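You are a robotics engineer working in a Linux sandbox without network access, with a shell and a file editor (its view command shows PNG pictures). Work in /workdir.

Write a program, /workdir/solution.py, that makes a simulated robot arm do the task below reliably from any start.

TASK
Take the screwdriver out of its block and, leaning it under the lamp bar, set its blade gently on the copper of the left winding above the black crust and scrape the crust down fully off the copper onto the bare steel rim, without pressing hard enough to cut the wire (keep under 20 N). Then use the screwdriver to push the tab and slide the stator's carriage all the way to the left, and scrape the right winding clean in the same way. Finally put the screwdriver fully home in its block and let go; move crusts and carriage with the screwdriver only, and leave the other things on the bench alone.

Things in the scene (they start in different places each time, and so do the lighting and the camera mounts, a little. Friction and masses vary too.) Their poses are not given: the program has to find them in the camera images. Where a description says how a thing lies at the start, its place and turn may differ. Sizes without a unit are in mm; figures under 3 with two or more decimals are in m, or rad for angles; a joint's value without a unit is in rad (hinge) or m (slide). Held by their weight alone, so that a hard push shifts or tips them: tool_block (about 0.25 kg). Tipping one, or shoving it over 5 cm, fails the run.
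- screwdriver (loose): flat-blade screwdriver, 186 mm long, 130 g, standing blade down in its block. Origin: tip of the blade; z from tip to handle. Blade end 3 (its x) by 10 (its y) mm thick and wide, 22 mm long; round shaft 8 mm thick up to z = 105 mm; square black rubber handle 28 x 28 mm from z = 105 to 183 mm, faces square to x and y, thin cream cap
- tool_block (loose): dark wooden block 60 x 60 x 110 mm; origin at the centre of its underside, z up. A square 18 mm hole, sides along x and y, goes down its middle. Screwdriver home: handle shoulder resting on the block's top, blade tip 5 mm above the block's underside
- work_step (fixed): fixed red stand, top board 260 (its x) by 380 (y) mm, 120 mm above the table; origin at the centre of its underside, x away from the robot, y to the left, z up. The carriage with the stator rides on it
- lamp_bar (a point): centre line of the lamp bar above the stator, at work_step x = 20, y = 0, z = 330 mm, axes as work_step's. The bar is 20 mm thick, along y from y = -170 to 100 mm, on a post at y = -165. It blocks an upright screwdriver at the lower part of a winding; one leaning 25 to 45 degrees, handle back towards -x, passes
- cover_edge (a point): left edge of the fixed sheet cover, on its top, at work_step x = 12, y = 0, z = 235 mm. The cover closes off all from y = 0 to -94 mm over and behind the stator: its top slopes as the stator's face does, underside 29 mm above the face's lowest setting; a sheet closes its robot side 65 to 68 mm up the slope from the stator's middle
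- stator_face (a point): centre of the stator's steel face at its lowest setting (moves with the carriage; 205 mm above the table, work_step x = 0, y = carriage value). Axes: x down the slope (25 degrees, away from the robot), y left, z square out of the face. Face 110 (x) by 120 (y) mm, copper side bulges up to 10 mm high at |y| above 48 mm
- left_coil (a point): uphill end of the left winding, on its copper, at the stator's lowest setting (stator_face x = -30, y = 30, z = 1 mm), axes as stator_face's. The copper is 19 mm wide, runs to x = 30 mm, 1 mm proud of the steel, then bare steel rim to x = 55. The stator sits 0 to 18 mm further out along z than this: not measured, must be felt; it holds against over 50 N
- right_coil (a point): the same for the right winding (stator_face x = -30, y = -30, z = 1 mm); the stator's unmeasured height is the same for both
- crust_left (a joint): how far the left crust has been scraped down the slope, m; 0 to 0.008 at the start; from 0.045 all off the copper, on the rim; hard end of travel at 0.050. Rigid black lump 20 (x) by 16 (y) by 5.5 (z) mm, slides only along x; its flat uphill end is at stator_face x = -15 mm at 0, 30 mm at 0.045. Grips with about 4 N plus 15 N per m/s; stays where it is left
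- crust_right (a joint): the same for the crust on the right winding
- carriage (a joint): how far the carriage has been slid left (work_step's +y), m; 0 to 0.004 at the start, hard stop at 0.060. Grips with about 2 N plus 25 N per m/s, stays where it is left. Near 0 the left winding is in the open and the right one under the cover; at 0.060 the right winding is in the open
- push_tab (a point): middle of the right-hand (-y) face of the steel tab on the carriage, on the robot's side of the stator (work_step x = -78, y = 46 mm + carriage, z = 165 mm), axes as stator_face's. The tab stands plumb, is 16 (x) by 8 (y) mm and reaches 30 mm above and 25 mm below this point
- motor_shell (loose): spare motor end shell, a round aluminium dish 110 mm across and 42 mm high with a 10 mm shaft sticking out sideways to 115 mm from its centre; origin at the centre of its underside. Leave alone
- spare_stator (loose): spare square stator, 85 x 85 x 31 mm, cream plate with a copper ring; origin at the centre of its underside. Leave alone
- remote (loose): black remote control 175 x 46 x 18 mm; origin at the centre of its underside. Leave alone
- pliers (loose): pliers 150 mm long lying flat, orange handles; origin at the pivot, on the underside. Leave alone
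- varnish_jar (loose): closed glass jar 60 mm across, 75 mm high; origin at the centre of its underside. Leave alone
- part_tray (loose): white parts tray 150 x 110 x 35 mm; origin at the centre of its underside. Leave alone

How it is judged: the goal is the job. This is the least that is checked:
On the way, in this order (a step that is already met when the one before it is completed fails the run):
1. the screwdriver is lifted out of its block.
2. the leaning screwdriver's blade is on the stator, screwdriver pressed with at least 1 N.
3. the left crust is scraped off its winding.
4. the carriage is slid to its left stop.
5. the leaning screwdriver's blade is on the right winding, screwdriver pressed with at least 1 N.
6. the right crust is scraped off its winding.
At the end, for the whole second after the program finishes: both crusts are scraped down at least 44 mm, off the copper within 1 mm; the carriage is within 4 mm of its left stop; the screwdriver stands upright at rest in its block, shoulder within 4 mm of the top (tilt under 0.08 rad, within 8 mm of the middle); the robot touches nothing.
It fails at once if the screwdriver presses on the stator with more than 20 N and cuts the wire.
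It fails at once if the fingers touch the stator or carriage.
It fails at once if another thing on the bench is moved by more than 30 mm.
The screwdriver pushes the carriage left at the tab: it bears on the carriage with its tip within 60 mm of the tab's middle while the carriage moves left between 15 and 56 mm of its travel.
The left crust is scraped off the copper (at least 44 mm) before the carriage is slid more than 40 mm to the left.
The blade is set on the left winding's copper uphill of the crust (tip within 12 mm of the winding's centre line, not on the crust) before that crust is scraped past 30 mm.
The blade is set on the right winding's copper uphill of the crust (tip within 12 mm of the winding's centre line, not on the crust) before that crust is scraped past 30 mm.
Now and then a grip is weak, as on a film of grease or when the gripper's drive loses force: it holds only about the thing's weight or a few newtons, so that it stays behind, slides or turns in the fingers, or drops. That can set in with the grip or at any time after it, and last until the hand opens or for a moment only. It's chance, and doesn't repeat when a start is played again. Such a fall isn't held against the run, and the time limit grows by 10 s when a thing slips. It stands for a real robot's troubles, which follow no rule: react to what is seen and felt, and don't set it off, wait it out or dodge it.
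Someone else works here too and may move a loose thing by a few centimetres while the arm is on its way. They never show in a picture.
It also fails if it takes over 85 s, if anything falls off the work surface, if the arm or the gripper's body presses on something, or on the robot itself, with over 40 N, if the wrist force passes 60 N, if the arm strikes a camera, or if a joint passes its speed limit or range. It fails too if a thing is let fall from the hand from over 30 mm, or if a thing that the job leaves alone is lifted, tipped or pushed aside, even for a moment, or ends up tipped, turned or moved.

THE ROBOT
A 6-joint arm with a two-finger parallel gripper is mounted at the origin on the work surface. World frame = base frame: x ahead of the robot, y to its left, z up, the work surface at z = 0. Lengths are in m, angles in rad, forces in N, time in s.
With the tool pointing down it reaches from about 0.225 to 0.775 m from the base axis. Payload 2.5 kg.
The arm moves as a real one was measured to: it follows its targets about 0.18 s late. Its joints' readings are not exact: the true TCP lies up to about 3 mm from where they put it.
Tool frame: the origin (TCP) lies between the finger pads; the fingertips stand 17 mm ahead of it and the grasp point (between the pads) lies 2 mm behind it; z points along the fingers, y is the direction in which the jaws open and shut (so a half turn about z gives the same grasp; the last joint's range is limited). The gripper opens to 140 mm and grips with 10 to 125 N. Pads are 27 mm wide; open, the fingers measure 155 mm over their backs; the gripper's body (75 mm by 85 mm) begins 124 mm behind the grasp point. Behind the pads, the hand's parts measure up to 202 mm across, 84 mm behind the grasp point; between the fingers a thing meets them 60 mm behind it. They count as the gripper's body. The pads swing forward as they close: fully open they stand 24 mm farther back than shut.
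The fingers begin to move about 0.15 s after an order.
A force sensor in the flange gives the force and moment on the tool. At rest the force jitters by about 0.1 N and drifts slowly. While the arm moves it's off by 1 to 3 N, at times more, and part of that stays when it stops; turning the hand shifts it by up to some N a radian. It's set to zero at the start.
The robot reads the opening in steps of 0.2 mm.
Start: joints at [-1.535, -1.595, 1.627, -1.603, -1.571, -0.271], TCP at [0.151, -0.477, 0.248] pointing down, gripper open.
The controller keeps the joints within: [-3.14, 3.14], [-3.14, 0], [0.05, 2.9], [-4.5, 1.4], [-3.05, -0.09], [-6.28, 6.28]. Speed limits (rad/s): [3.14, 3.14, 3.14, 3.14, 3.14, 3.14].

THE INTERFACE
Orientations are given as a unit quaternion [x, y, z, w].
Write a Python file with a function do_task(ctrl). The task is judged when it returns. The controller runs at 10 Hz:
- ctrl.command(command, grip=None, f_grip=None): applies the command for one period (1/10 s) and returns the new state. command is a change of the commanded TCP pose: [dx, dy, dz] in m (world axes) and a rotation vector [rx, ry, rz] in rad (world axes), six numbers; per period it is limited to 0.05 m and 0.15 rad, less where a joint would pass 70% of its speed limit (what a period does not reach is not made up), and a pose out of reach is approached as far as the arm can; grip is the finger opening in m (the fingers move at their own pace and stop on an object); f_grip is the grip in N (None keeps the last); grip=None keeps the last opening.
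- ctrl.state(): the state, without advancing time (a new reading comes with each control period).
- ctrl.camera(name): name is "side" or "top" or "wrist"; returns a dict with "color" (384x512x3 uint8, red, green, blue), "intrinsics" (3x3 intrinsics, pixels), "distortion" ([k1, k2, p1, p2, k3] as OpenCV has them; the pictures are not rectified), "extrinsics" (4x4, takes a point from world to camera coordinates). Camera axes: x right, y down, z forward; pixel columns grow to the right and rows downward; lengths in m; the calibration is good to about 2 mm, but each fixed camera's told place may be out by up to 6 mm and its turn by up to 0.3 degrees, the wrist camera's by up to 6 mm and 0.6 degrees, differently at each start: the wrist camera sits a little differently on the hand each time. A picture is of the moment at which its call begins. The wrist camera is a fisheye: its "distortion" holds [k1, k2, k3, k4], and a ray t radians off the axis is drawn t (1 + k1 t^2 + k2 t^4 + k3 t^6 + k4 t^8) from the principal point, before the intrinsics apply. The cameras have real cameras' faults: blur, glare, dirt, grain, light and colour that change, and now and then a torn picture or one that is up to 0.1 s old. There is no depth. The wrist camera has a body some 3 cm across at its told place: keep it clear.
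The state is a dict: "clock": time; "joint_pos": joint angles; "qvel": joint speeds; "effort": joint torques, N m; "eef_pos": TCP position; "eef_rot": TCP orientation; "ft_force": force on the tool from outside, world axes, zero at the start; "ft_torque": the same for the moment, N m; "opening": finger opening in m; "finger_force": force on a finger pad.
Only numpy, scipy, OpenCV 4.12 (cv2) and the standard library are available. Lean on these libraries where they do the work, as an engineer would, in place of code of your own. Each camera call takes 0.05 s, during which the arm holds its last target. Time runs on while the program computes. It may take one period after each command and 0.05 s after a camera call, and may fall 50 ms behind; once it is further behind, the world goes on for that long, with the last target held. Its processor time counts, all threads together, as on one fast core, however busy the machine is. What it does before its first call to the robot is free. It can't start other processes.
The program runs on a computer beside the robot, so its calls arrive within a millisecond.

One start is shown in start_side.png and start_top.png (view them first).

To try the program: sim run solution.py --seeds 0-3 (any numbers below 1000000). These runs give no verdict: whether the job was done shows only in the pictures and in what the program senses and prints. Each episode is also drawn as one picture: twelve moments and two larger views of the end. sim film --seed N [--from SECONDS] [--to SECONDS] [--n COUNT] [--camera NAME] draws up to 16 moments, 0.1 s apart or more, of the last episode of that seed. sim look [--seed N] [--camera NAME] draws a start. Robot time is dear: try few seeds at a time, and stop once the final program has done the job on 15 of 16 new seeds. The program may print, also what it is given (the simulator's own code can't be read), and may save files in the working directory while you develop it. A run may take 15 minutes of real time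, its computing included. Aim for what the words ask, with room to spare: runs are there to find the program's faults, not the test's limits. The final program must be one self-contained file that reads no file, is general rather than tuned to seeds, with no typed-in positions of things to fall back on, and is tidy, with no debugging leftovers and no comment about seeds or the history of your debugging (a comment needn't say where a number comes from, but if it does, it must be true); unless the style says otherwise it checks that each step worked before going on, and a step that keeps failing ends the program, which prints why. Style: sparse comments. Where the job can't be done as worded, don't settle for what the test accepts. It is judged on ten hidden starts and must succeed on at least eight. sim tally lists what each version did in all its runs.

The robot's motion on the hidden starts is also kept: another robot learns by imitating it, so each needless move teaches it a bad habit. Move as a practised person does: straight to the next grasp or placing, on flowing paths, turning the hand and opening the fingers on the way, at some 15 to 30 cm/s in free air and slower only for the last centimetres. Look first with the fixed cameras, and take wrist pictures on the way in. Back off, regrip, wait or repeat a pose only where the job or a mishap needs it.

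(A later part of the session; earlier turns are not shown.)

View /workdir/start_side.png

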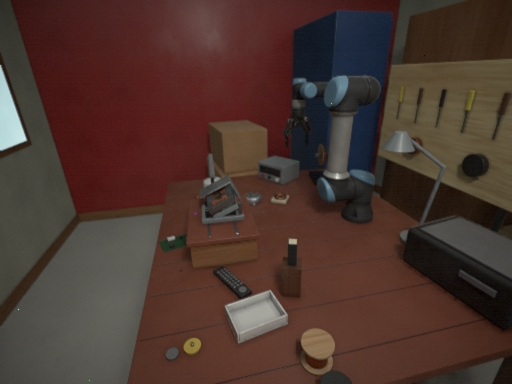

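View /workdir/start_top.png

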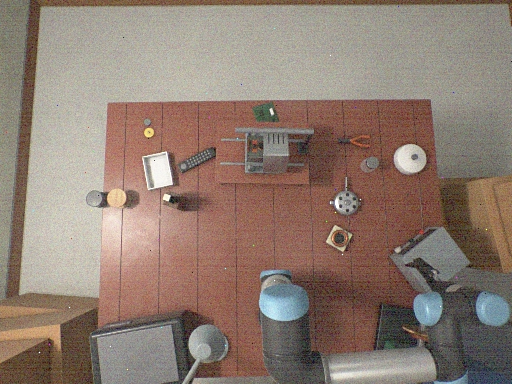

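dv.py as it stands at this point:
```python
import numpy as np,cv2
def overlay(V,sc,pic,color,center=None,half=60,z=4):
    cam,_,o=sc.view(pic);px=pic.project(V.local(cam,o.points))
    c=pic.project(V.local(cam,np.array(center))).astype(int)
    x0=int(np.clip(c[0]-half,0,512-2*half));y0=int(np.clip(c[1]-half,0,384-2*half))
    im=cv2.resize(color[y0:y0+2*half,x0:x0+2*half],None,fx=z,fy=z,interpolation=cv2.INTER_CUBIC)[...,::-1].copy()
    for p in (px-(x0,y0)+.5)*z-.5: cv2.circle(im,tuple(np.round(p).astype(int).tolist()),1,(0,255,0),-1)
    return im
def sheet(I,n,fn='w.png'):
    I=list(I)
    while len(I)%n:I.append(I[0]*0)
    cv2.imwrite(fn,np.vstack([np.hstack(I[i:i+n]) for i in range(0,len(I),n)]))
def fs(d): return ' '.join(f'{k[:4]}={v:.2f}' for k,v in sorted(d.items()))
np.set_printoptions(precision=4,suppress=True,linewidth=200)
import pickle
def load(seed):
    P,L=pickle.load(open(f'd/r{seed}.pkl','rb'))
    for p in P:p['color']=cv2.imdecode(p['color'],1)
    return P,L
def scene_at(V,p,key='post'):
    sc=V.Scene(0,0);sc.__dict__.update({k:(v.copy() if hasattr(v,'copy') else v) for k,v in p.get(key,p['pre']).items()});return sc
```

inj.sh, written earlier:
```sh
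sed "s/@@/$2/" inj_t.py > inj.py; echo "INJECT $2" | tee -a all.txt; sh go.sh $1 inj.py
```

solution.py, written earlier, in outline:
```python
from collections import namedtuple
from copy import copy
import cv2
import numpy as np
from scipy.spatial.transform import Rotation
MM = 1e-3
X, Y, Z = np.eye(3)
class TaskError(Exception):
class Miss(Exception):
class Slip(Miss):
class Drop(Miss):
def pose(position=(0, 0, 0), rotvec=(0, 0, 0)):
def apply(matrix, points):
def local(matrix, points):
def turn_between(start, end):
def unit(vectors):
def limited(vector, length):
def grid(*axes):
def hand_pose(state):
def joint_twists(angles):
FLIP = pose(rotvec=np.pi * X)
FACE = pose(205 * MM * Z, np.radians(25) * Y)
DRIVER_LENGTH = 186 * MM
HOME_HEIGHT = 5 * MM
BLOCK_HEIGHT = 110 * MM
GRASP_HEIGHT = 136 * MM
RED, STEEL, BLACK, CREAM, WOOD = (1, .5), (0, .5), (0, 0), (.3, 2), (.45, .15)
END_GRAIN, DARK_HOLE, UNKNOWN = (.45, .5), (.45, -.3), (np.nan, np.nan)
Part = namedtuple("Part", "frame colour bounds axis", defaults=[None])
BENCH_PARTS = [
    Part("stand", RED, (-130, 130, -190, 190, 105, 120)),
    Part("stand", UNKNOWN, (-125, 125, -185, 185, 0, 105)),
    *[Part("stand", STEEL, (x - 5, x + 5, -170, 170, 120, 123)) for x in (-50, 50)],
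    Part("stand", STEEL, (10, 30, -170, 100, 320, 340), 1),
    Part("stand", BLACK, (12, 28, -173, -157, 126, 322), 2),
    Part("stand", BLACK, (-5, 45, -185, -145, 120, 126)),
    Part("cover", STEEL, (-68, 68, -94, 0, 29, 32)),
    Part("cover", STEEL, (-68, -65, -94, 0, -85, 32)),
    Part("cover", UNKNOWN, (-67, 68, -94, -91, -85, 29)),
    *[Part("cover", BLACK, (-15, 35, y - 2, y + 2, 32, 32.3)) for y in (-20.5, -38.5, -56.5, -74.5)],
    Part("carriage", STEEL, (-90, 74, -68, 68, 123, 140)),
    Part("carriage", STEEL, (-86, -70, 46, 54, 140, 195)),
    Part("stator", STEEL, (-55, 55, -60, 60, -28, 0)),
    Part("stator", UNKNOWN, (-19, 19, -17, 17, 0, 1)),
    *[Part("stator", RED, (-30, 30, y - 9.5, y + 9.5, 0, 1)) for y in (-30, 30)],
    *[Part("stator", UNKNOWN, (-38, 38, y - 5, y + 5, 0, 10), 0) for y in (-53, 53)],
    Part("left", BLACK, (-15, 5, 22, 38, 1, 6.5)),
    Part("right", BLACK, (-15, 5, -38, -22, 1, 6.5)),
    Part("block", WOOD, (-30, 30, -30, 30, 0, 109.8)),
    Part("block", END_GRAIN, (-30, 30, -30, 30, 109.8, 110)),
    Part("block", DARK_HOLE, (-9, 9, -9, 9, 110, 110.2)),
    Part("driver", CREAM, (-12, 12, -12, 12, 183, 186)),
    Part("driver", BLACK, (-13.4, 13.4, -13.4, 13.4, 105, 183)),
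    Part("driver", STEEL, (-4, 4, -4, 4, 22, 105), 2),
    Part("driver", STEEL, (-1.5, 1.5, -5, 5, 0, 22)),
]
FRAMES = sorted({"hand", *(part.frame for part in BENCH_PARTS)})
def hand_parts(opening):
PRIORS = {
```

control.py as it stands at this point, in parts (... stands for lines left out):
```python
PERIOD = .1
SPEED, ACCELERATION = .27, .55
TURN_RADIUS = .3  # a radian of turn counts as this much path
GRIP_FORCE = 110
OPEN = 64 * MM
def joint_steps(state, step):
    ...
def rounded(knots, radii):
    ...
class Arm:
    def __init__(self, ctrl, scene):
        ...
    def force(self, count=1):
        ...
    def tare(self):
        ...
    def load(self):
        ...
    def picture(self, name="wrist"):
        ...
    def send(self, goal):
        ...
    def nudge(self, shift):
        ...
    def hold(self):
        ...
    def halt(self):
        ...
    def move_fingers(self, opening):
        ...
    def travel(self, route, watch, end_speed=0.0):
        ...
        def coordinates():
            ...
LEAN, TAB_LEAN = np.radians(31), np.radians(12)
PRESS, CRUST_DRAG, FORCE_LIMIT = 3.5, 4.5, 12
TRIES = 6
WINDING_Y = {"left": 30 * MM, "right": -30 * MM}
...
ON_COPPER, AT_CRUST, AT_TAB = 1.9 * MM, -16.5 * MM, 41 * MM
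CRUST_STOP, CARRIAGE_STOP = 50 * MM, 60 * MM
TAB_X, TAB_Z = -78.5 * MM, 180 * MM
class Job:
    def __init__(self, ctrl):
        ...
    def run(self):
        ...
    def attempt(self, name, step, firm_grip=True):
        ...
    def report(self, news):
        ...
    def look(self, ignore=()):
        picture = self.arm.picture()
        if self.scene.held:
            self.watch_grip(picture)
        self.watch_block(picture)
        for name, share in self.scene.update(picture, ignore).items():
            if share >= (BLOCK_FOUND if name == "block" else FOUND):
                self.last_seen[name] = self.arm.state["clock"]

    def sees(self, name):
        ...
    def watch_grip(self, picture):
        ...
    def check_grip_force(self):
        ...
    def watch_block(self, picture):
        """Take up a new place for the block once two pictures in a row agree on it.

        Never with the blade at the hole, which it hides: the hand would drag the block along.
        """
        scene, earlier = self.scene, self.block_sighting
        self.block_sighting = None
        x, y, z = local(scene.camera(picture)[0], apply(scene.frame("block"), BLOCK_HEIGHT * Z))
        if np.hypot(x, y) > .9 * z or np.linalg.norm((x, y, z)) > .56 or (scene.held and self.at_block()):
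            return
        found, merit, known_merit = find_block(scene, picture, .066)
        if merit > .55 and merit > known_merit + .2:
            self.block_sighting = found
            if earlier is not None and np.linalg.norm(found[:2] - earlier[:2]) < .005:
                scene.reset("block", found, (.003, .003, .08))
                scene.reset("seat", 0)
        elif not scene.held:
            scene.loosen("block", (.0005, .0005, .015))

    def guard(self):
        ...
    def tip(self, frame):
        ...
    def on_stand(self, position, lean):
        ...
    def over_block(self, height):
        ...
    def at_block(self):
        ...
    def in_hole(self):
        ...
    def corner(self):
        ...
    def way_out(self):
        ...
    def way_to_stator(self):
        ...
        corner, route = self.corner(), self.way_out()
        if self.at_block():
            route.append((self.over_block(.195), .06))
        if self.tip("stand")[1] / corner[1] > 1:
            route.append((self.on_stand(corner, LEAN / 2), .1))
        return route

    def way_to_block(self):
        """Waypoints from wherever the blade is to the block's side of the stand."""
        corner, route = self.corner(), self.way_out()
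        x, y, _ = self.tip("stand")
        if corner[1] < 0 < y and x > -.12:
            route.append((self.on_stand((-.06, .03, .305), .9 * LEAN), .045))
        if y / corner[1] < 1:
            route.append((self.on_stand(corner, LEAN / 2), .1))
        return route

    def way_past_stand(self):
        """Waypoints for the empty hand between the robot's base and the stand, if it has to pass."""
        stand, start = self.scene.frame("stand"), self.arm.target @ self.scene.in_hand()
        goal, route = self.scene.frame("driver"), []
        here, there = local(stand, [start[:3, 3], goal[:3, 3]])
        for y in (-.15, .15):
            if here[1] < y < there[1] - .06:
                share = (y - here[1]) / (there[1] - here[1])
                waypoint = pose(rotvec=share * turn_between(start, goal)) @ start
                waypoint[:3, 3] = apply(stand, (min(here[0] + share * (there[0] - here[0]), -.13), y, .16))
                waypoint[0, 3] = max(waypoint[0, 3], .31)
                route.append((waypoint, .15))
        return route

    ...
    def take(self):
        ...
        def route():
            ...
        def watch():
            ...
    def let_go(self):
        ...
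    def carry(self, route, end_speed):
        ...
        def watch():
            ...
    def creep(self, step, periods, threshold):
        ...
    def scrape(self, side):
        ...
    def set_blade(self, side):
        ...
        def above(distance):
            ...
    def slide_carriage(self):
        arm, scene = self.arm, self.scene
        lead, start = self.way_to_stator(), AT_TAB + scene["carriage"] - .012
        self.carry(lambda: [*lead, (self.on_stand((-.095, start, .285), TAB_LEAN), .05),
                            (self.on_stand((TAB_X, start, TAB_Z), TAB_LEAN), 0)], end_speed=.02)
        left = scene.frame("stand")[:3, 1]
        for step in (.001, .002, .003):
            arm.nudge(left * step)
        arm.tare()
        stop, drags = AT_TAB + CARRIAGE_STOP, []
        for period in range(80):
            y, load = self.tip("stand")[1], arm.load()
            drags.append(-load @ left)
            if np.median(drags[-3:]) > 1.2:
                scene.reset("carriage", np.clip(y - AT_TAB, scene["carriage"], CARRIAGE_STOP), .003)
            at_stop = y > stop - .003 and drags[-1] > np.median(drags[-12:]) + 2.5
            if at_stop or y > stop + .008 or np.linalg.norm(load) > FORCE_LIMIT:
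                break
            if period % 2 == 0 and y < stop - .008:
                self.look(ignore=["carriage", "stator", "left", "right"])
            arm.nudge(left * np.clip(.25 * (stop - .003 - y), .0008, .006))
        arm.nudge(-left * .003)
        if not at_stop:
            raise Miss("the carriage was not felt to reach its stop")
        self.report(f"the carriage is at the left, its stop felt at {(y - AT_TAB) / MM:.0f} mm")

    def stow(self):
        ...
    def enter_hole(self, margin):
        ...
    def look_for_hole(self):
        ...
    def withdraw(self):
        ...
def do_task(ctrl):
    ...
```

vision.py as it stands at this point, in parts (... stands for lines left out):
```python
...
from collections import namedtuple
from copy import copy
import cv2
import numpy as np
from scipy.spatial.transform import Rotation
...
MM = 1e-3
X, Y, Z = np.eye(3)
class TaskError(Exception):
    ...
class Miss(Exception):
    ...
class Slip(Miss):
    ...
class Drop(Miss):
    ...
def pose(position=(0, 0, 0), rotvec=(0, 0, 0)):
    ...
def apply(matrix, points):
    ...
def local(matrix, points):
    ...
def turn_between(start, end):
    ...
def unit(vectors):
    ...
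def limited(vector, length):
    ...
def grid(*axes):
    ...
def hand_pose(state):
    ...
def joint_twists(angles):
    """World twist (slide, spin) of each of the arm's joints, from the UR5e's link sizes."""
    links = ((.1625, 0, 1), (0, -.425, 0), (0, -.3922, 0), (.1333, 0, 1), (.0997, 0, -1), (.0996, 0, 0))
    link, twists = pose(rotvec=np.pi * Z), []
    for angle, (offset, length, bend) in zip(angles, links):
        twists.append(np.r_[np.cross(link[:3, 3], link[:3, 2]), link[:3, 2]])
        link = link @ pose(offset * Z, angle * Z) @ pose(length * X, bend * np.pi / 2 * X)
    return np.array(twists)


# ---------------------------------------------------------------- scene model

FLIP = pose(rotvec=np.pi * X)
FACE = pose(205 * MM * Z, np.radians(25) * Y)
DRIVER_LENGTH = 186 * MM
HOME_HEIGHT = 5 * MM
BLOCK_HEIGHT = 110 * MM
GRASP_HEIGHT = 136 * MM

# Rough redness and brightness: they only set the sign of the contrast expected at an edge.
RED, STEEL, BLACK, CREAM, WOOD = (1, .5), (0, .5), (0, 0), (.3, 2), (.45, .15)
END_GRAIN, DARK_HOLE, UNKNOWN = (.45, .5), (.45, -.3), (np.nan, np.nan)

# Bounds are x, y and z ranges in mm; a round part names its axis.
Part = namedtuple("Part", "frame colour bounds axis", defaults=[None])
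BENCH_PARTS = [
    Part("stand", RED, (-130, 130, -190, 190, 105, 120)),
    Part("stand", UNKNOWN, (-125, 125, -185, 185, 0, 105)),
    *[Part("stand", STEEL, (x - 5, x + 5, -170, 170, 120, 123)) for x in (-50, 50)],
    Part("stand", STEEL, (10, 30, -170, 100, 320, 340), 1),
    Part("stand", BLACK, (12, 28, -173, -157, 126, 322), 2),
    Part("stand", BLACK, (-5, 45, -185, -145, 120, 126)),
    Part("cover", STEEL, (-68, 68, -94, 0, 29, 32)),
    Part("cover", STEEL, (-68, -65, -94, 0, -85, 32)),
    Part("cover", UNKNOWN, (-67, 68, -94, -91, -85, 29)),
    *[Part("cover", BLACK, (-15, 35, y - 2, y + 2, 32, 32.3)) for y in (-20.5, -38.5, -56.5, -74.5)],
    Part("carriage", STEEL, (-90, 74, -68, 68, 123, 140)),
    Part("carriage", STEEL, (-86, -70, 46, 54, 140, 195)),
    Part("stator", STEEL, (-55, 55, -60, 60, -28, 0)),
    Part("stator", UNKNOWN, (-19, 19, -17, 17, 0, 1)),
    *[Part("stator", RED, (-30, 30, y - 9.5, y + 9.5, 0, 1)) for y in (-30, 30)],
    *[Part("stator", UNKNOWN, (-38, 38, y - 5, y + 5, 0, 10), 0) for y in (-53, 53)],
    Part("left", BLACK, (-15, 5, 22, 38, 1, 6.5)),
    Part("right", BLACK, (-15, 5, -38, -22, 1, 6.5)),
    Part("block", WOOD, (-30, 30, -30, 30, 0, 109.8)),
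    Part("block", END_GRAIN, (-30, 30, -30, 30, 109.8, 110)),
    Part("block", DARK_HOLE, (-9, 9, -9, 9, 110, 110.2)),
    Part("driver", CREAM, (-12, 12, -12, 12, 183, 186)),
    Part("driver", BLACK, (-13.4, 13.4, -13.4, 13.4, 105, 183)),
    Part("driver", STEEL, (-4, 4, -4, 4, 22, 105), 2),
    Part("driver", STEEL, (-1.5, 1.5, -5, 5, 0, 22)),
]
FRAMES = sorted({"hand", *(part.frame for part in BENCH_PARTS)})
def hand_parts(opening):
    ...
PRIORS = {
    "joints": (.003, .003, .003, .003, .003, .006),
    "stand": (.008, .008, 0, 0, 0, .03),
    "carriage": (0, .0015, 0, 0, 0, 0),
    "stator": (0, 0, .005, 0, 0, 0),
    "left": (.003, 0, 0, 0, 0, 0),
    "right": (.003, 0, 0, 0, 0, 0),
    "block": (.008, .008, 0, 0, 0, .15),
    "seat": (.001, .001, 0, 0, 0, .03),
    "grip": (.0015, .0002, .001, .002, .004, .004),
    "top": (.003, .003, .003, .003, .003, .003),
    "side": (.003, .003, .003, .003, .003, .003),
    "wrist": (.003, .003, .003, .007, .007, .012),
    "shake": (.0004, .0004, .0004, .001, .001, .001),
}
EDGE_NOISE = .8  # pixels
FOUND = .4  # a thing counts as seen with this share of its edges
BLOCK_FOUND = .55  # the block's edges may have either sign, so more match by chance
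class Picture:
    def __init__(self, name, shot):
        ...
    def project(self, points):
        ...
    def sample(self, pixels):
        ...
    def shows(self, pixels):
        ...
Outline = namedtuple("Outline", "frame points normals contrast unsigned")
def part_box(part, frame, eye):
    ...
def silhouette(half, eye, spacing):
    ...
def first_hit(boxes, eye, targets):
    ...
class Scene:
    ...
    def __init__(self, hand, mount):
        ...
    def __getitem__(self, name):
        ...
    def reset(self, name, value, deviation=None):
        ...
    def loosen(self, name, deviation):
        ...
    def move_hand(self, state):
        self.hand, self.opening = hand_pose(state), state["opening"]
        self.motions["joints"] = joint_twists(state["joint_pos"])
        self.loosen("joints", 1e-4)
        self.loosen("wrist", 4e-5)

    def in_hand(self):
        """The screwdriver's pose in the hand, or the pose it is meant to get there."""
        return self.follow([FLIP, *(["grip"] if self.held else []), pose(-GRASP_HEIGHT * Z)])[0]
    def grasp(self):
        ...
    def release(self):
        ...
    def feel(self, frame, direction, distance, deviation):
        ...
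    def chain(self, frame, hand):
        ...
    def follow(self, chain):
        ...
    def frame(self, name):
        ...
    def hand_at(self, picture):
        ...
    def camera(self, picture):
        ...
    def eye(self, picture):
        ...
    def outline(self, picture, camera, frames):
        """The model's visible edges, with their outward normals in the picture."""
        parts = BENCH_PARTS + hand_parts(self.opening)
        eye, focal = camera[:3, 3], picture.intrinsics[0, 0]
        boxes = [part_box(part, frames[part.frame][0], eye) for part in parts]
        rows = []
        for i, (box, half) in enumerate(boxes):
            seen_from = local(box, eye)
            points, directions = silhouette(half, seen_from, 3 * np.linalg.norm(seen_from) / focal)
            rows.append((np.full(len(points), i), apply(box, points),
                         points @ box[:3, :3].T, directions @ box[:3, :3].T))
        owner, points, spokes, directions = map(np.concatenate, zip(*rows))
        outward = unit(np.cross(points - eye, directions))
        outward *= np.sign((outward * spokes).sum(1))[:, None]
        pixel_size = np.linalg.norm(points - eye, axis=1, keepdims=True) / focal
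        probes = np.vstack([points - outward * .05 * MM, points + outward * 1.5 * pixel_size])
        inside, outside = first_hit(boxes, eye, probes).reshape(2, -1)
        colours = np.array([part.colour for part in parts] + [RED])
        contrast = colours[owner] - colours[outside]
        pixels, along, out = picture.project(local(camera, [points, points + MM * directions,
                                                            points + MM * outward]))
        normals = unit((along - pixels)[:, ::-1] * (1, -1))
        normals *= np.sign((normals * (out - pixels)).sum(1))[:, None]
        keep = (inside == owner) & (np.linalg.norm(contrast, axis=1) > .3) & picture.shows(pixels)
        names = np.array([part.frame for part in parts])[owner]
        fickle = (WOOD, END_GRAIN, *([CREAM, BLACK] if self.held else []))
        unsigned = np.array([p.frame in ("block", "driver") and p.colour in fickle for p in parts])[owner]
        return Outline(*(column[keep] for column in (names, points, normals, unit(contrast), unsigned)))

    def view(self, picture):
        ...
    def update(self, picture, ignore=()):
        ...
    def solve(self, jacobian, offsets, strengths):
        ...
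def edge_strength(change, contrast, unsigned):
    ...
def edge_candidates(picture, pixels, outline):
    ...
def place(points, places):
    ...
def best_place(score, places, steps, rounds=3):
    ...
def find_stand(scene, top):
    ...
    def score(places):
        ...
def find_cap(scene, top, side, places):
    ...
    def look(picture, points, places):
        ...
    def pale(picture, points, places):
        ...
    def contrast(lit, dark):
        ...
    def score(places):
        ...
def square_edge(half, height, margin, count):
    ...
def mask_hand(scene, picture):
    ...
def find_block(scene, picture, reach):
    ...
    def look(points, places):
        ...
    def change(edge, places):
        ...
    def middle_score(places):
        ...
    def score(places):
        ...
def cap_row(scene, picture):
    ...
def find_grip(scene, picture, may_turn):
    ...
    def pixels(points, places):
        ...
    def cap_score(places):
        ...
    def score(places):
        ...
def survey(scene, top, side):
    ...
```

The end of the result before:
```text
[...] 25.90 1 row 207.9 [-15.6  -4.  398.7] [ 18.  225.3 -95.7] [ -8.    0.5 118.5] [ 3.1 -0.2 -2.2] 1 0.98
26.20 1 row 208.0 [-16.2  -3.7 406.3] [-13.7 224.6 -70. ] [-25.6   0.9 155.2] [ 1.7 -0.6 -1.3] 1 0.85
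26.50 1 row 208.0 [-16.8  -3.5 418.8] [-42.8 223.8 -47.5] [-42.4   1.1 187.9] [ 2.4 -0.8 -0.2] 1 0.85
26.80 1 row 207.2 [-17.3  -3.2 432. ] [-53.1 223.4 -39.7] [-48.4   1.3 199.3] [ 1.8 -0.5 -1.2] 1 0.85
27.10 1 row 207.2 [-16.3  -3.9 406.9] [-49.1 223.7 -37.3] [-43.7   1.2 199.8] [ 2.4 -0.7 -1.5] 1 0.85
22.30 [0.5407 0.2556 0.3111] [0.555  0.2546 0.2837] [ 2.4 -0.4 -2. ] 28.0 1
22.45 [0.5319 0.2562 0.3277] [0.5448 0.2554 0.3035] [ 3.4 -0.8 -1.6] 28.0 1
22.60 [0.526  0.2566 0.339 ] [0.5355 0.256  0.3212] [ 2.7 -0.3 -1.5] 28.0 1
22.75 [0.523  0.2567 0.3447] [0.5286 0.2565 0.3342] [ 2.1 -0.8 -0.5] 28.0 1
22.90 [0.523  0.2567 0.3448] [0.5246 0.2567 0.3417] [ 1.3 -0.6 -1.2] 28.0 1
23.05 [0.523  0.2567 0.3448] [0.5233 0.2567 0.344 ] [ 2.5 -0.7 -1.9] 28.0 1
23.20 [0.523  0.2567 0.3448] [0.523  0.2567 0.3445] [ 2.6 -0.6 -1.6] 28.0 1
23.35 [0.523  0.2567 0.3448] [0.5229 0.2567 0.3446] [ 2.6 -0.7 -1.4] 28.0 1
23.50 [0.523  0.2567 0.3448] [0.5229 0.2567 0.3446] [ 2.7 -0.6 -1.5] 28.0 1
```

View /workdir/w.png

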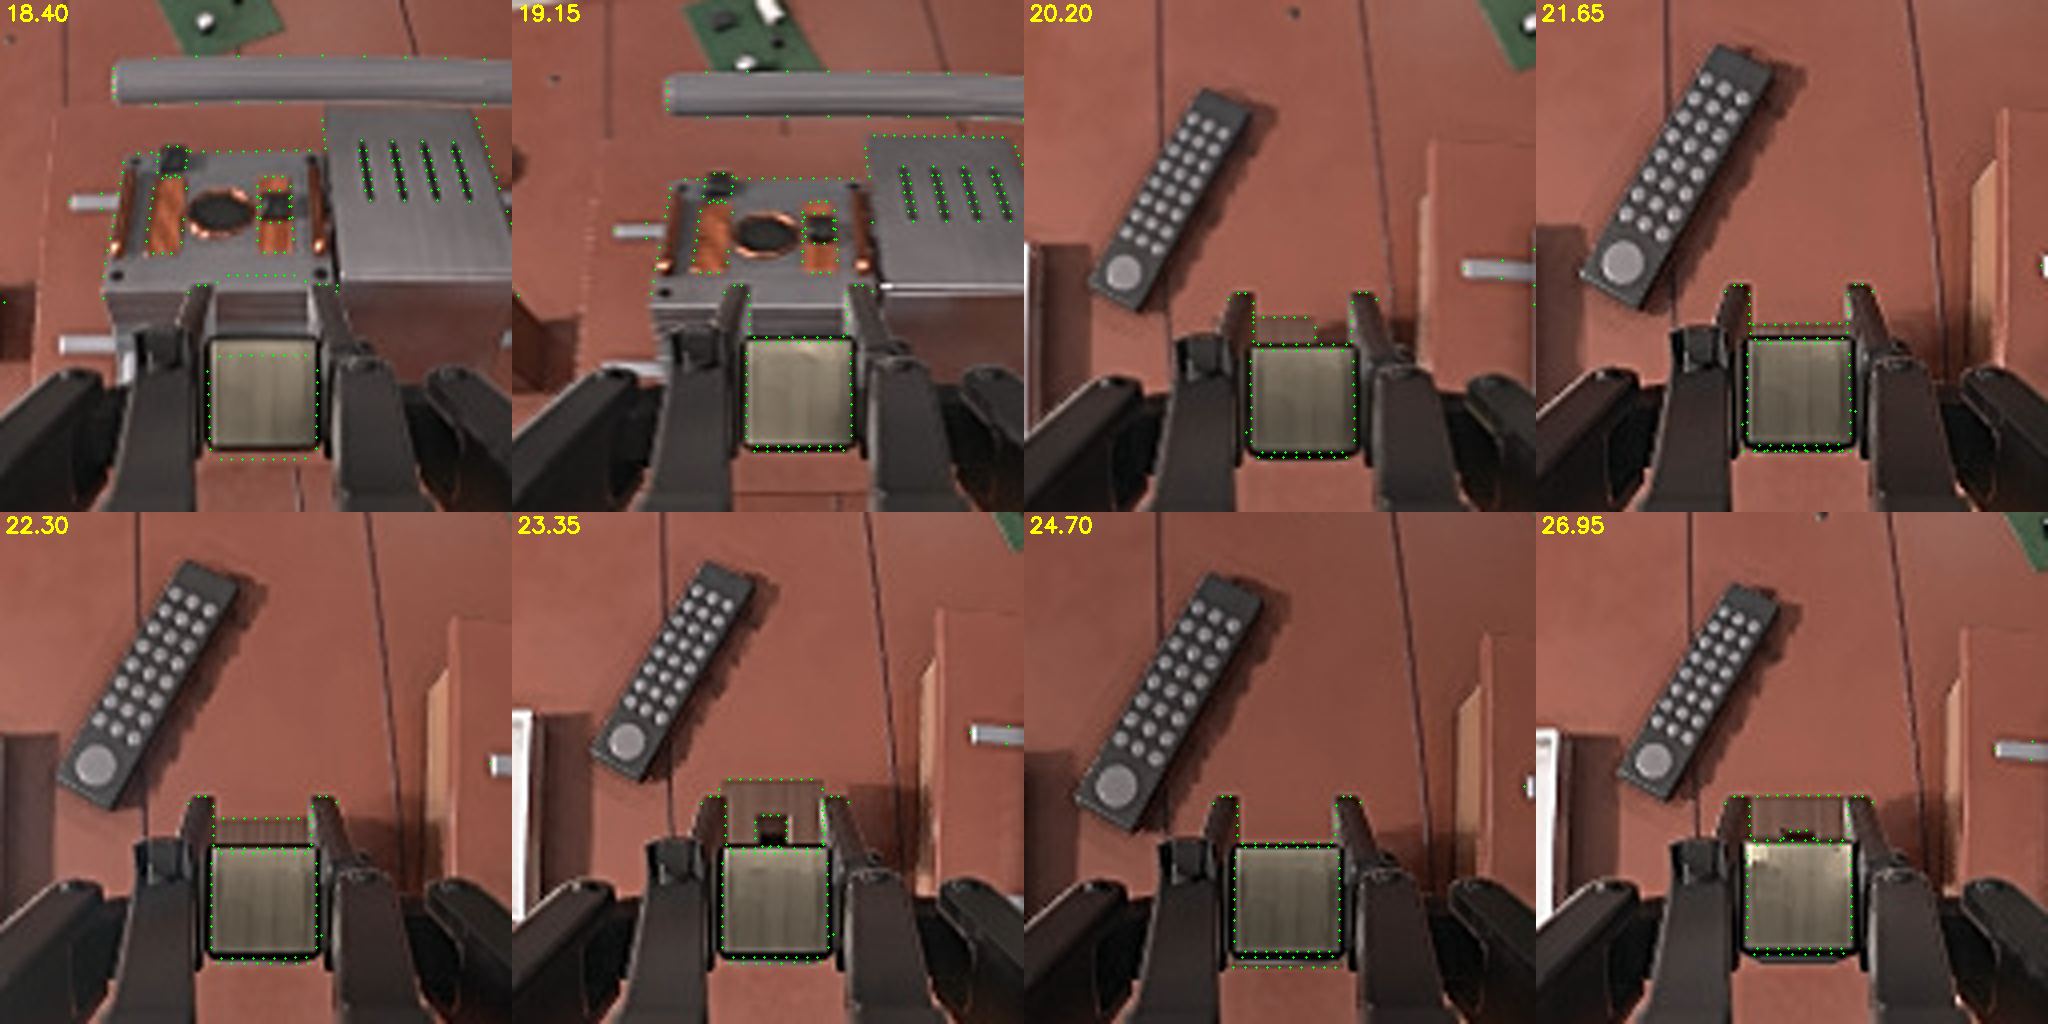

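```bash
cd /workdir; python3 - <<'E'
s=open('control.py').read()
a='''                self.last_seen[name] = self.arm.state["clock"]
''';assert a in s
s=s.replace(a,a+'''        if self.loose and self.scene["grip"][4] > .2:  # swung until the wrist camera sees it end-on
            self.scene.update(self.arm.picture("side"), ignore=["hand", *ON_CARRIAGE])
''').replace('ignore=["carriage", "stator", "left", "right"]','ignore=ON_CARRIAGE').replace("TRIES = 6\n",'TRIES = 6\nON_CARRIAGE = ["carriage", "stator", "left", "right"]\n').replace("if merit > .55 and","if merit > .48 and")
open('control.py','w').write(s)
E
cat > sd.py <<'E'
import solution as V,sys
from dv import *
I=[]
for sd in sys.argv[1:]:
    P,L=load(sd);S=[p for p in P[2:] if p['name']=='side']
    for p in S[1::2][:12]:
        sc=scene_at(V,p);im=overlay(V,sc,V.Picture('side',p),p['color'],V.apply(sc.frame('driver'),(0,0,.06)),32,5);cv2.putText(im,'%.1f %.3f %.2f'%(p['t'],sc['grip'][4],p['shares'].get('driver',-1)),(5,20),0,.6,(0,255,255),2);I.append(im)
sheet(I,6)
E
sh inj.sh 203 11.5,99,.02795; sh inj.sh 13 11.0,99,.02795; python3 sd.py 203 13
```

View /workdir/w.png

```text
INJECT 11.5,99,.02795
seed 203: ran (44.48 s, 0.23 s of it while the program computed)
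  peaks : {'wrist_N': 10.41, 'joint_speed': 0.36}
    touch 9.4 [-18.9  29.8   1.4] crust 0.0062 0.0073 h 0.0087
    13.0 s: the left crust is on the rim, its stop felt at 51 mm
      leave 13.0 [34.6 30.   1. ]
    17.2 s: the carriage is at the left, its stop felt at 61 mm
      leave 17.2 [-79.9 102.5 179.6]
    18.4 s: scraping the right winding: the screwdriver moved in the fingers
      leave 18.6 [-77.1  31.5 243.2]
    touch 33.1 [-18.4 -30.3   1.4] crust 0.0477 0.0072 h 0.0086
    36.5 s: the right crust is on the rim, its stop felt at 51 mm
      leave 36.5 [ 34.2 -30.    1.1]
    Both windings are scraped and the screwdriver is home.
    grip 0.8:63.9/0 5.0:54.0/0 5.2:29.2/0 5.2:26.6/107 11.7:27.0/77 11.8:28.0/14 15.3:28.0/8 17.2:28.0/13 17.5:28.0/1 27.1:38.0/0 27.2:62.1/0 27.4:63.9/0 28.7:54.0/0 28.8:29.2/0 28.9:26.6/107 41.8:36.5/0 41.9:61.3/0 42.0:63.9/0
    FILE d/r_775601.pkl end 42.9
1 run
INJECT 11.0,99,.02795
seed 13: ran (45.84 s, 0.24 s of it while the program computed)
  peaks : {'wrist_N': 10.82, 'joint_speed': 0.38}
    touch 8.9 [-13.4  29.5  -2. ] crust 0.0078 0.004 h 0.0057
    12.3 s: the left crust is on the rim, its stop felt at 51 mm
      leave 12.3 [34.7 29.7 -2.4]
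    13.3 s: sliding the carriage: the screwdriver moved in the fingers
      leave 13.4 [-118.5   31.2  241.5]
    30.1 s: the carriage is at the left, its stop felt at 60 mm
      leave 30.1 [-79.4 101.  179.7]
    touch 33.4 [-18.1 -30.   -0.6] crust 0.0454 0.003 h 0.0038
    37.1 s: the right crust is on the rim, its stop felt at 52 mm
      leave 37.1 [ 35.4 -29.6  -0.6]
    Both windings are scraped and the screwdriver is home.
    grip 0.8:63.9/0 3.5:54.0/0 3.6:29.2/0 3.8:26.6/107 11.2:27.0/78 11.3:28.0/10 12.3:28.0/1 22.9:38.0/0 22.9:62.1/0 23.1:63.9/0 24.2:54.0/0 24.4:29.2/0 24.4:26.6/107 43.1:36.5/0 43.2:61.3/0 43.4:63.9/0
    FILE d/r_723586.pkl end 44.25
1 run
```

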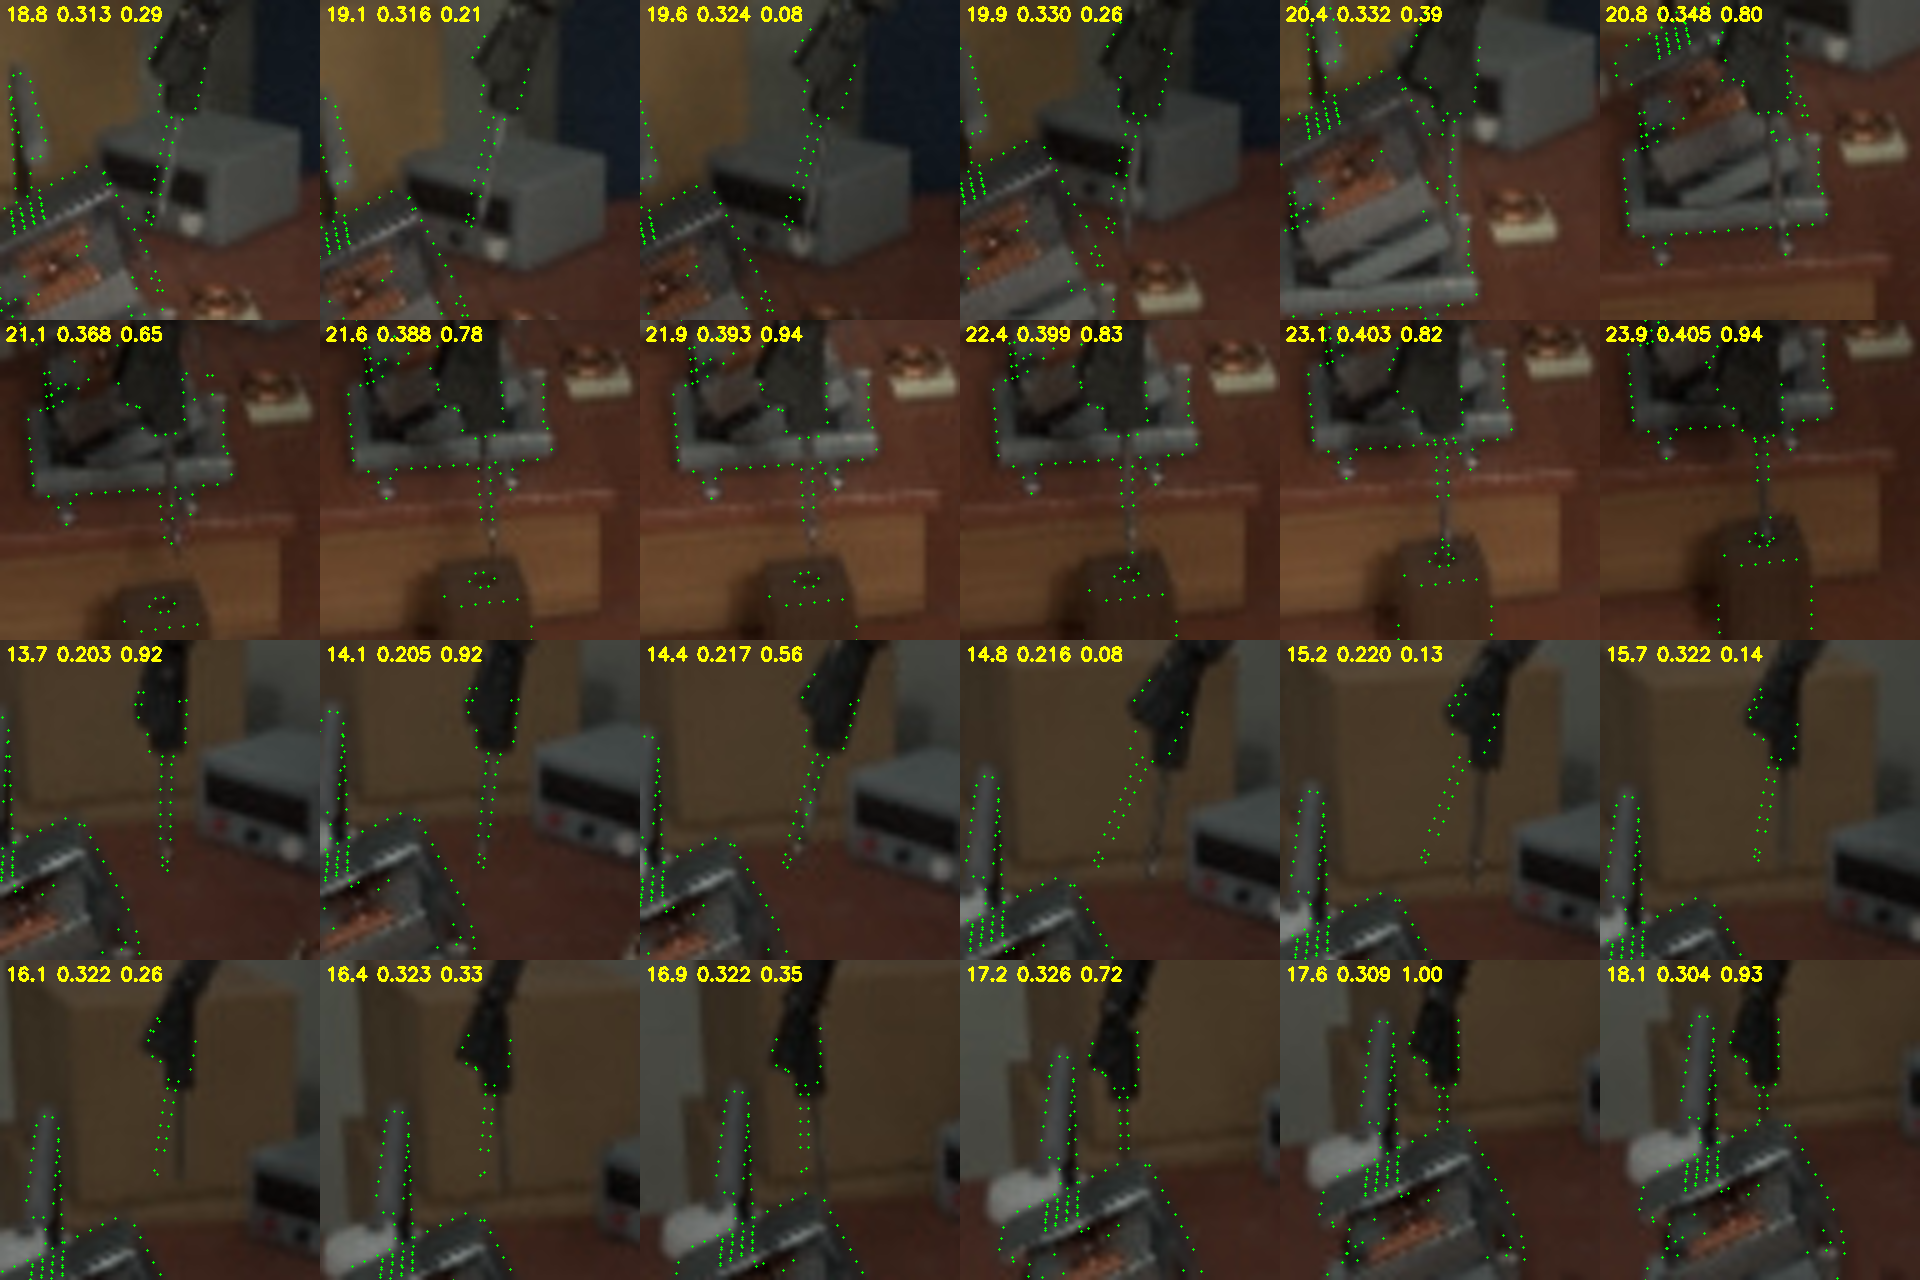

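```bash
cd /workdir; python3 - <<'E'
s=open('control.py').read()
a='''        if self.loose and self.scene["grip"][4] > .2:  # swung until the wrist camera sees it end-on
''';assert a in s
s=s.replace(a,'''        end_on = self.loose and self.scene["grip"][4] > .2
        if end_on and self.arm.speed < .2:
''')
a=s.index("    def way_to_block");b=s.index("    def way_past_stand");w=s[a:b]
w=w.replace('''        x, y, _ = self.tip("stand")
''','''        x, y, _ = self.tip("stand")
        lean = TAB_LEAN if self.loose else LEAN
''').replace(".9 * LEAN",".9 * lean").replace("LEAN / 2","lean / 2")
open('control.py','w').write(s[:a]+w+s[b:])
E
cat > ev.py <<'E'
import sys,types
from dv import *
from multiprocessing import Pool
SE='0 1 5 6 10 13 100 101 102 103 104 105 203 9 11 12 14'.split()
def one(a):
    sd,src=a;V=types.ModuleType('V');exec(src,V.__dict__);P,L=load(sd)
    if sd in('9','11','12','14'):V.GRASP_HEIGHT=.146
    if sd=='1':return None
    sc=V.Scene(P[0]['pre']['hand'],P[0]['pre']['mount']);sc.move_hand(L[0][1]);top,side=V.Picture('top',P[0]),V.Picture('side',P[1]);V.survey(sc,top,side)
    pics={p['t']:p for p in P[2:] if p['name']=='wrist'};prev=None
    for i,(_,s) in enumerate(L):
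        sc.move_hand(s);p=pics.get(s['clock'])
        if p:
            o=scene_at(V,p,'pre')
            if o.held and not sc.held:sc.grasp()
            if sc.held and not o.held:return None
            if abs(o['block']-sc['block'])[2]>.1:sc.reset('block',o['block'],(.003,.003,.08))
            if not sc.held:sc.loosen('block',(.0005,.0005,.015))
            pic=V.Picture('wrist',p);sc.update(pic)
            t=V.local(o.frame('stator'),o.frame('driver')[:3,3])
            if sc.held and abs(t[0]+.025)<.012 and abs(t[1]-.03)<.01 and t[2]<.0075:break
    F=sc.frame('stator');H=sc.in_hand();S=[s for _,s in L[i:i+75]];f=np.array([s['ft_force'] for s in S]);f=(f-np.median(f[:3],0))@F[:3,:3];T=np.array([V.local(F,(V.hand_pose(s)@H)[:3,3]) for s in S])*1000
    j=np.argmax(f[:,2]>1.3);k=np.argmax((f[:,0]<-6.3)&(T[:,0]>25));c=np.argmax(f[:,0]<-3.2);cr=50-(T[k,0]-.4-(T[c,0]+T[c-1,0])/2)
    dz,dx=T[j,2]-1.9,T[k,0]-33.8
    return (int(sd),sc['stator']*1000,dz,dx,dx+dz*1.04,sc['left']*1000-cr),overlay(V,sc,pic,p['color'],F[:3,3]+F[:3,1]*.02,24,8)
def ev(src,show=False):
    with Pool(4) as p:R=[r for r in p.map(one,[(s,src) for s in SE]) if r]
    A=np.array([r[0] for r in R],float)
    if show:print('seed h dz dx landing crust');print(A.round(1));sheet([r[1] for r in R],5)
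    print('mean',A[:,2:].mean(0).round(1),'sd',A[:,2:].std(0).round(1),'max',abs(A[:,2:]).max(0).round(1))
if __name__=='__main__':ev(open('vision.py').read(),True)
E
export OMP_NUM_THREADS=1 OPENBLAS_NUM_THREADS=1; python3 ev.py
```

View /workdir/w.png

```text
seed h dz dx landing crust
[[  5.    0.6  -0.8  -0.   -0.8   0.9]
 [ 10.   11.2   0.2   0.6   0.8   1.3]
 [ 13.    6.3  -4.6   1.2  -3.7   6.1]
 [100.    2.8  -0.6   0.3  -0.3   1.3]
 [101.   14.5   0.5  -0.3   0.2   3.9]
 [102.    8.4  -0.9   2.2   1.3   1.9]
 [103.    0.7  -1.    0.5  -0.5   0.3]
 [104.   14.5  -1.    1.   -0.   -1.7]
 [105.   10.1   1.5  -0.7   0.9   2.2]
 [203.    8.7  -0.6   0.5  -0.2   1.4]
 [  9.    2.2  -0.9  -0.3  -1.2  10.2]
 [ 11.    2.3  -0.7 -53.3 -54.  -52.9]
 [ 12.    4.5   2.    1.3   3.4  -0.5]
 [ 14.    1.   -1.1   0.2  -1.   -0.8]]
mean [-0.6 -3.4 -3.9 -1.9] sd [ 1.5 13.9 14.  14.4] max [ 4.6 53.3 54.  52.9]
```

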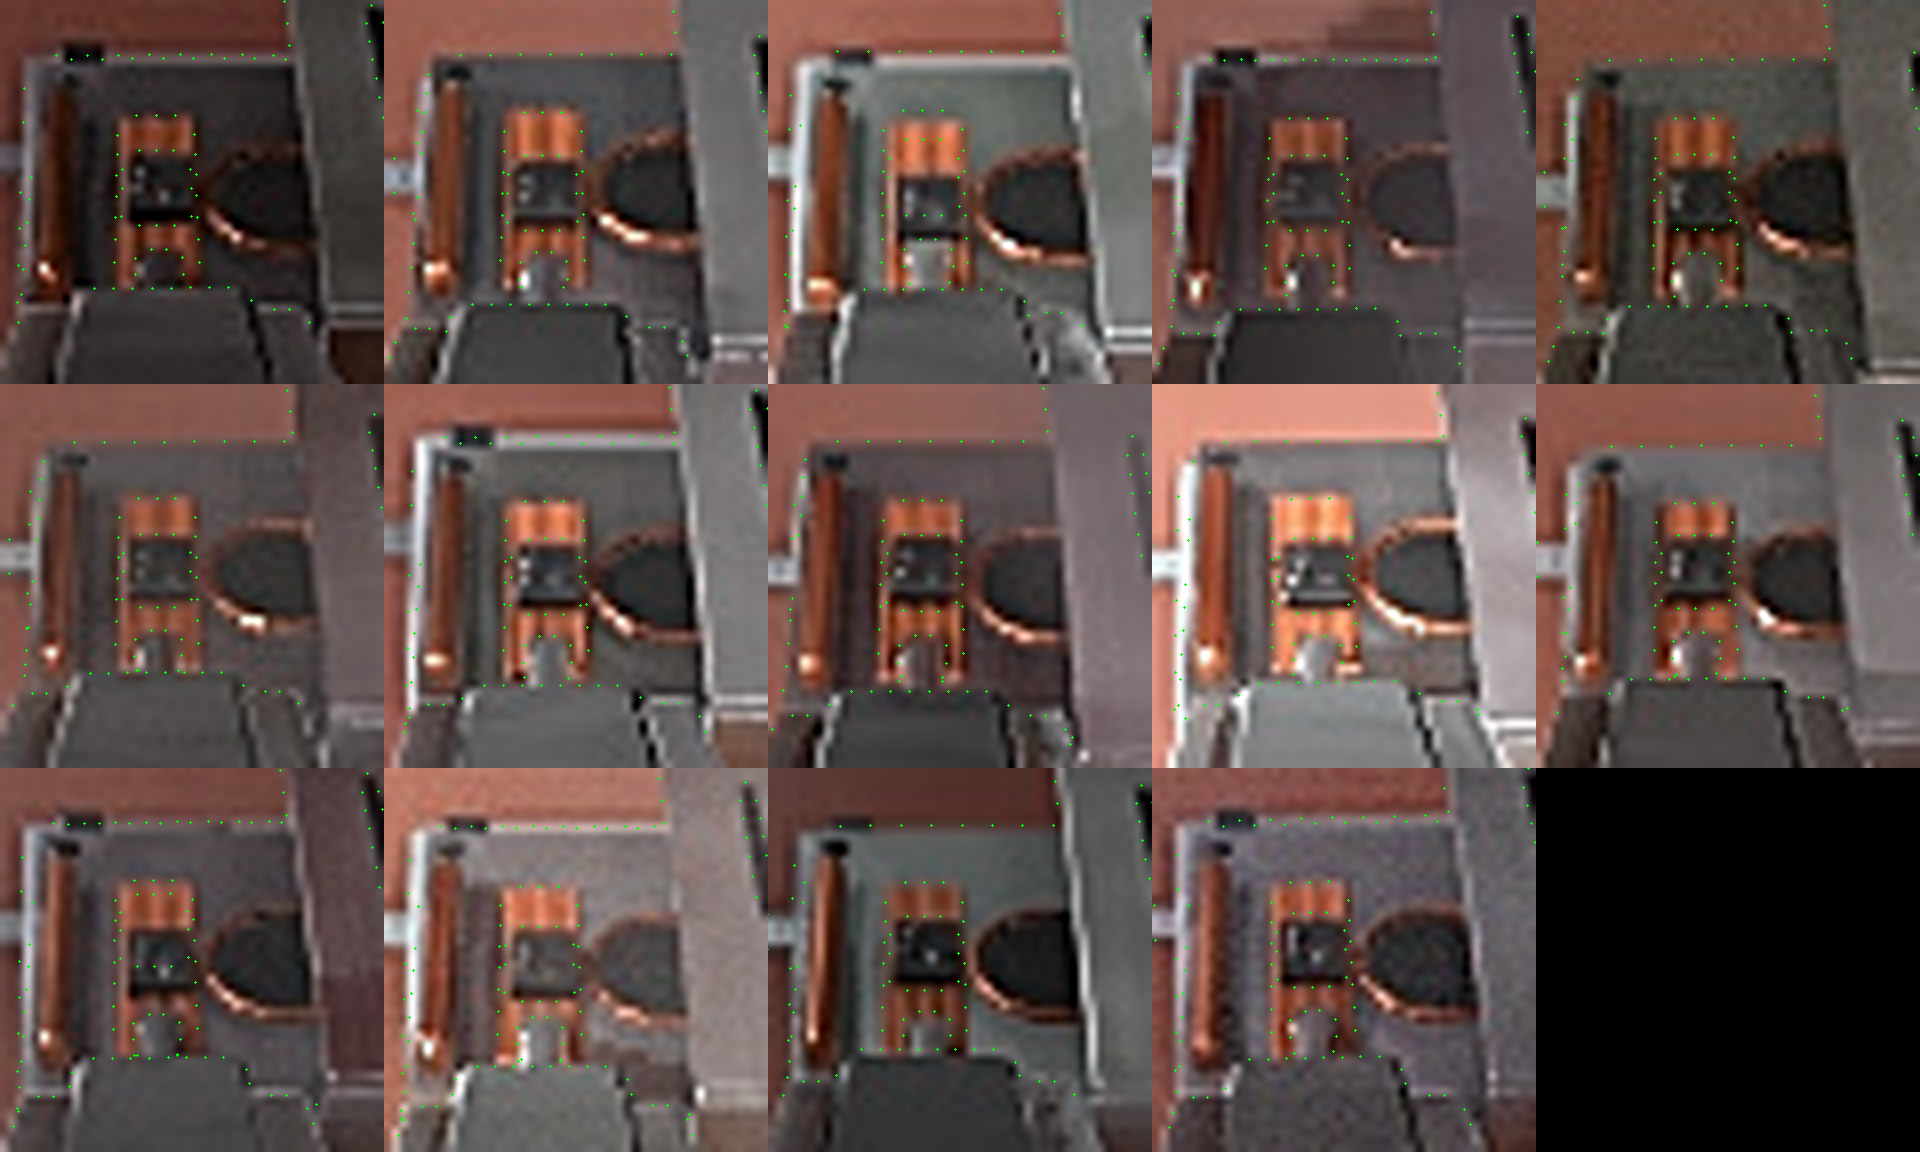

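```bash
cd /workdir; export OMP_NUM_THREADS=1 OPENBLAS_NUM_THREADS=1; sed -i 's/f\[:,0\]<-6.3/f[:,0]<np.median(f[(T[:,0]>5)\&(T[:,0]<28),0])-1.4/' ev.py; cat > ev2.py <<'E'
from ev import *
s=open('vision.py').read()
def noise(s,a,b): return s.replace('        self.loosen("wrist", 4e-5)\n',f'        self.loosen("wrist", 4e-5)\n        self.loosen("stator", {a})\n        self.loosen("left", {b})\n        self.loosen("right", {b})\n')
def strip(s): return s.replace('''    Part("stator", UNKNOWN, (-19,''','''    Part("stator", UNKNOWN, (52, 58, -61, 61, -28, .5)),\n    Part("stator", UNKNOWN, (-19,''')
def dense(s): return s.replace("3 * np.linalg.norm(seen_from) / focal","2 * np.linalg.norm(seen_from) / focal")
if __name__=='__main__':
  for n,x in dict(base=s,n3=noise(s,3e-4,3e-4),n6=noise(s,6e-4,6e-4),strip=strip(s),sn3=strip(noise(s,3e-4,4e-4)),sn6=strip(noise(s,6e-4,6e-4)),dsn3=dense(strip(noise(s,3e-4,4e-4)))).items(): print(n,end=' ');ev(x,n=='sn3')
E
python3 ev2.py
```

```text
base mean [-0.6  0.4 -0.2  1.9] sd [1.5 0.7 1.5 3. ] max [ 4.6  2.2  3.7 10.2]
n3 mean [-0.7  0.4 -0.3  0.4] sd [1.4 0.7 1.6 1.6] max [2.8 2.2 3.6 3.8]
n6 mean [-0.9  0.4 -0.5  0.1] sd [1.5 0.7 1.8 1.7] max [3.2 2.2 3.7 3.1]
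strip mean [-1.5  0.5 -1.1  1.2] sd [3.5 0.7 3.9 1.9] max [13.1  2.2 14.   6.2]
sn3 seed h dz dx landing crust
[[  5.    0.3  -0.3   0.1  -0.3   1.4]
 [ 10.   12.   -0.7   0.6  -0.1   0.3]
 [ 13.    1.9  -0.3   1.1   0.8   0.2]
 [100.    2.6  -0.2   0.3   0.1   1.6]
 [101.   14.4   0.6  -0.3   0.3   3.6]
 [102.    8.7  -1.3   2.2   0.9   1.7]
 [103.    0.8  -1.    0.5  -0.6   0.4]
 [104.   14.5  -0.9   1.    0.   -0.9]
 [105.   11.2   0.4  -0.5  -0.1   1.3]
 [203.    8.7  -0.7   0.5  -0.2   1.8]
 [  9.    2.   -0.6  -0.3  -0.9  -0.6]
 [ 11.   14.6 -12.8  -0.3 -13.7 -12. ]
 [ 12.    4.1   2.3   1.2   3.7  -0.1]
 [ 14.    0.8  -0.8   0.1  -0.7  -0.8]]
mean [-1.2  0.4 -0.8 -0.2] sd [3.3 0.7 3.7 3.5] max [12.8  2.2 13.7 12. ]
sn6 mean [-0.3  0.4  0.1  0.6] sd [0.9 0.7 1.1 1.1] max [2.4 2.3 3.7 2.5]
dsn3 mean [-1.2  0.4 -0.9 -0.3] sd [3.3 0.7 3.6 3.4] max [12.6  2.3 13.5 12. ]
```

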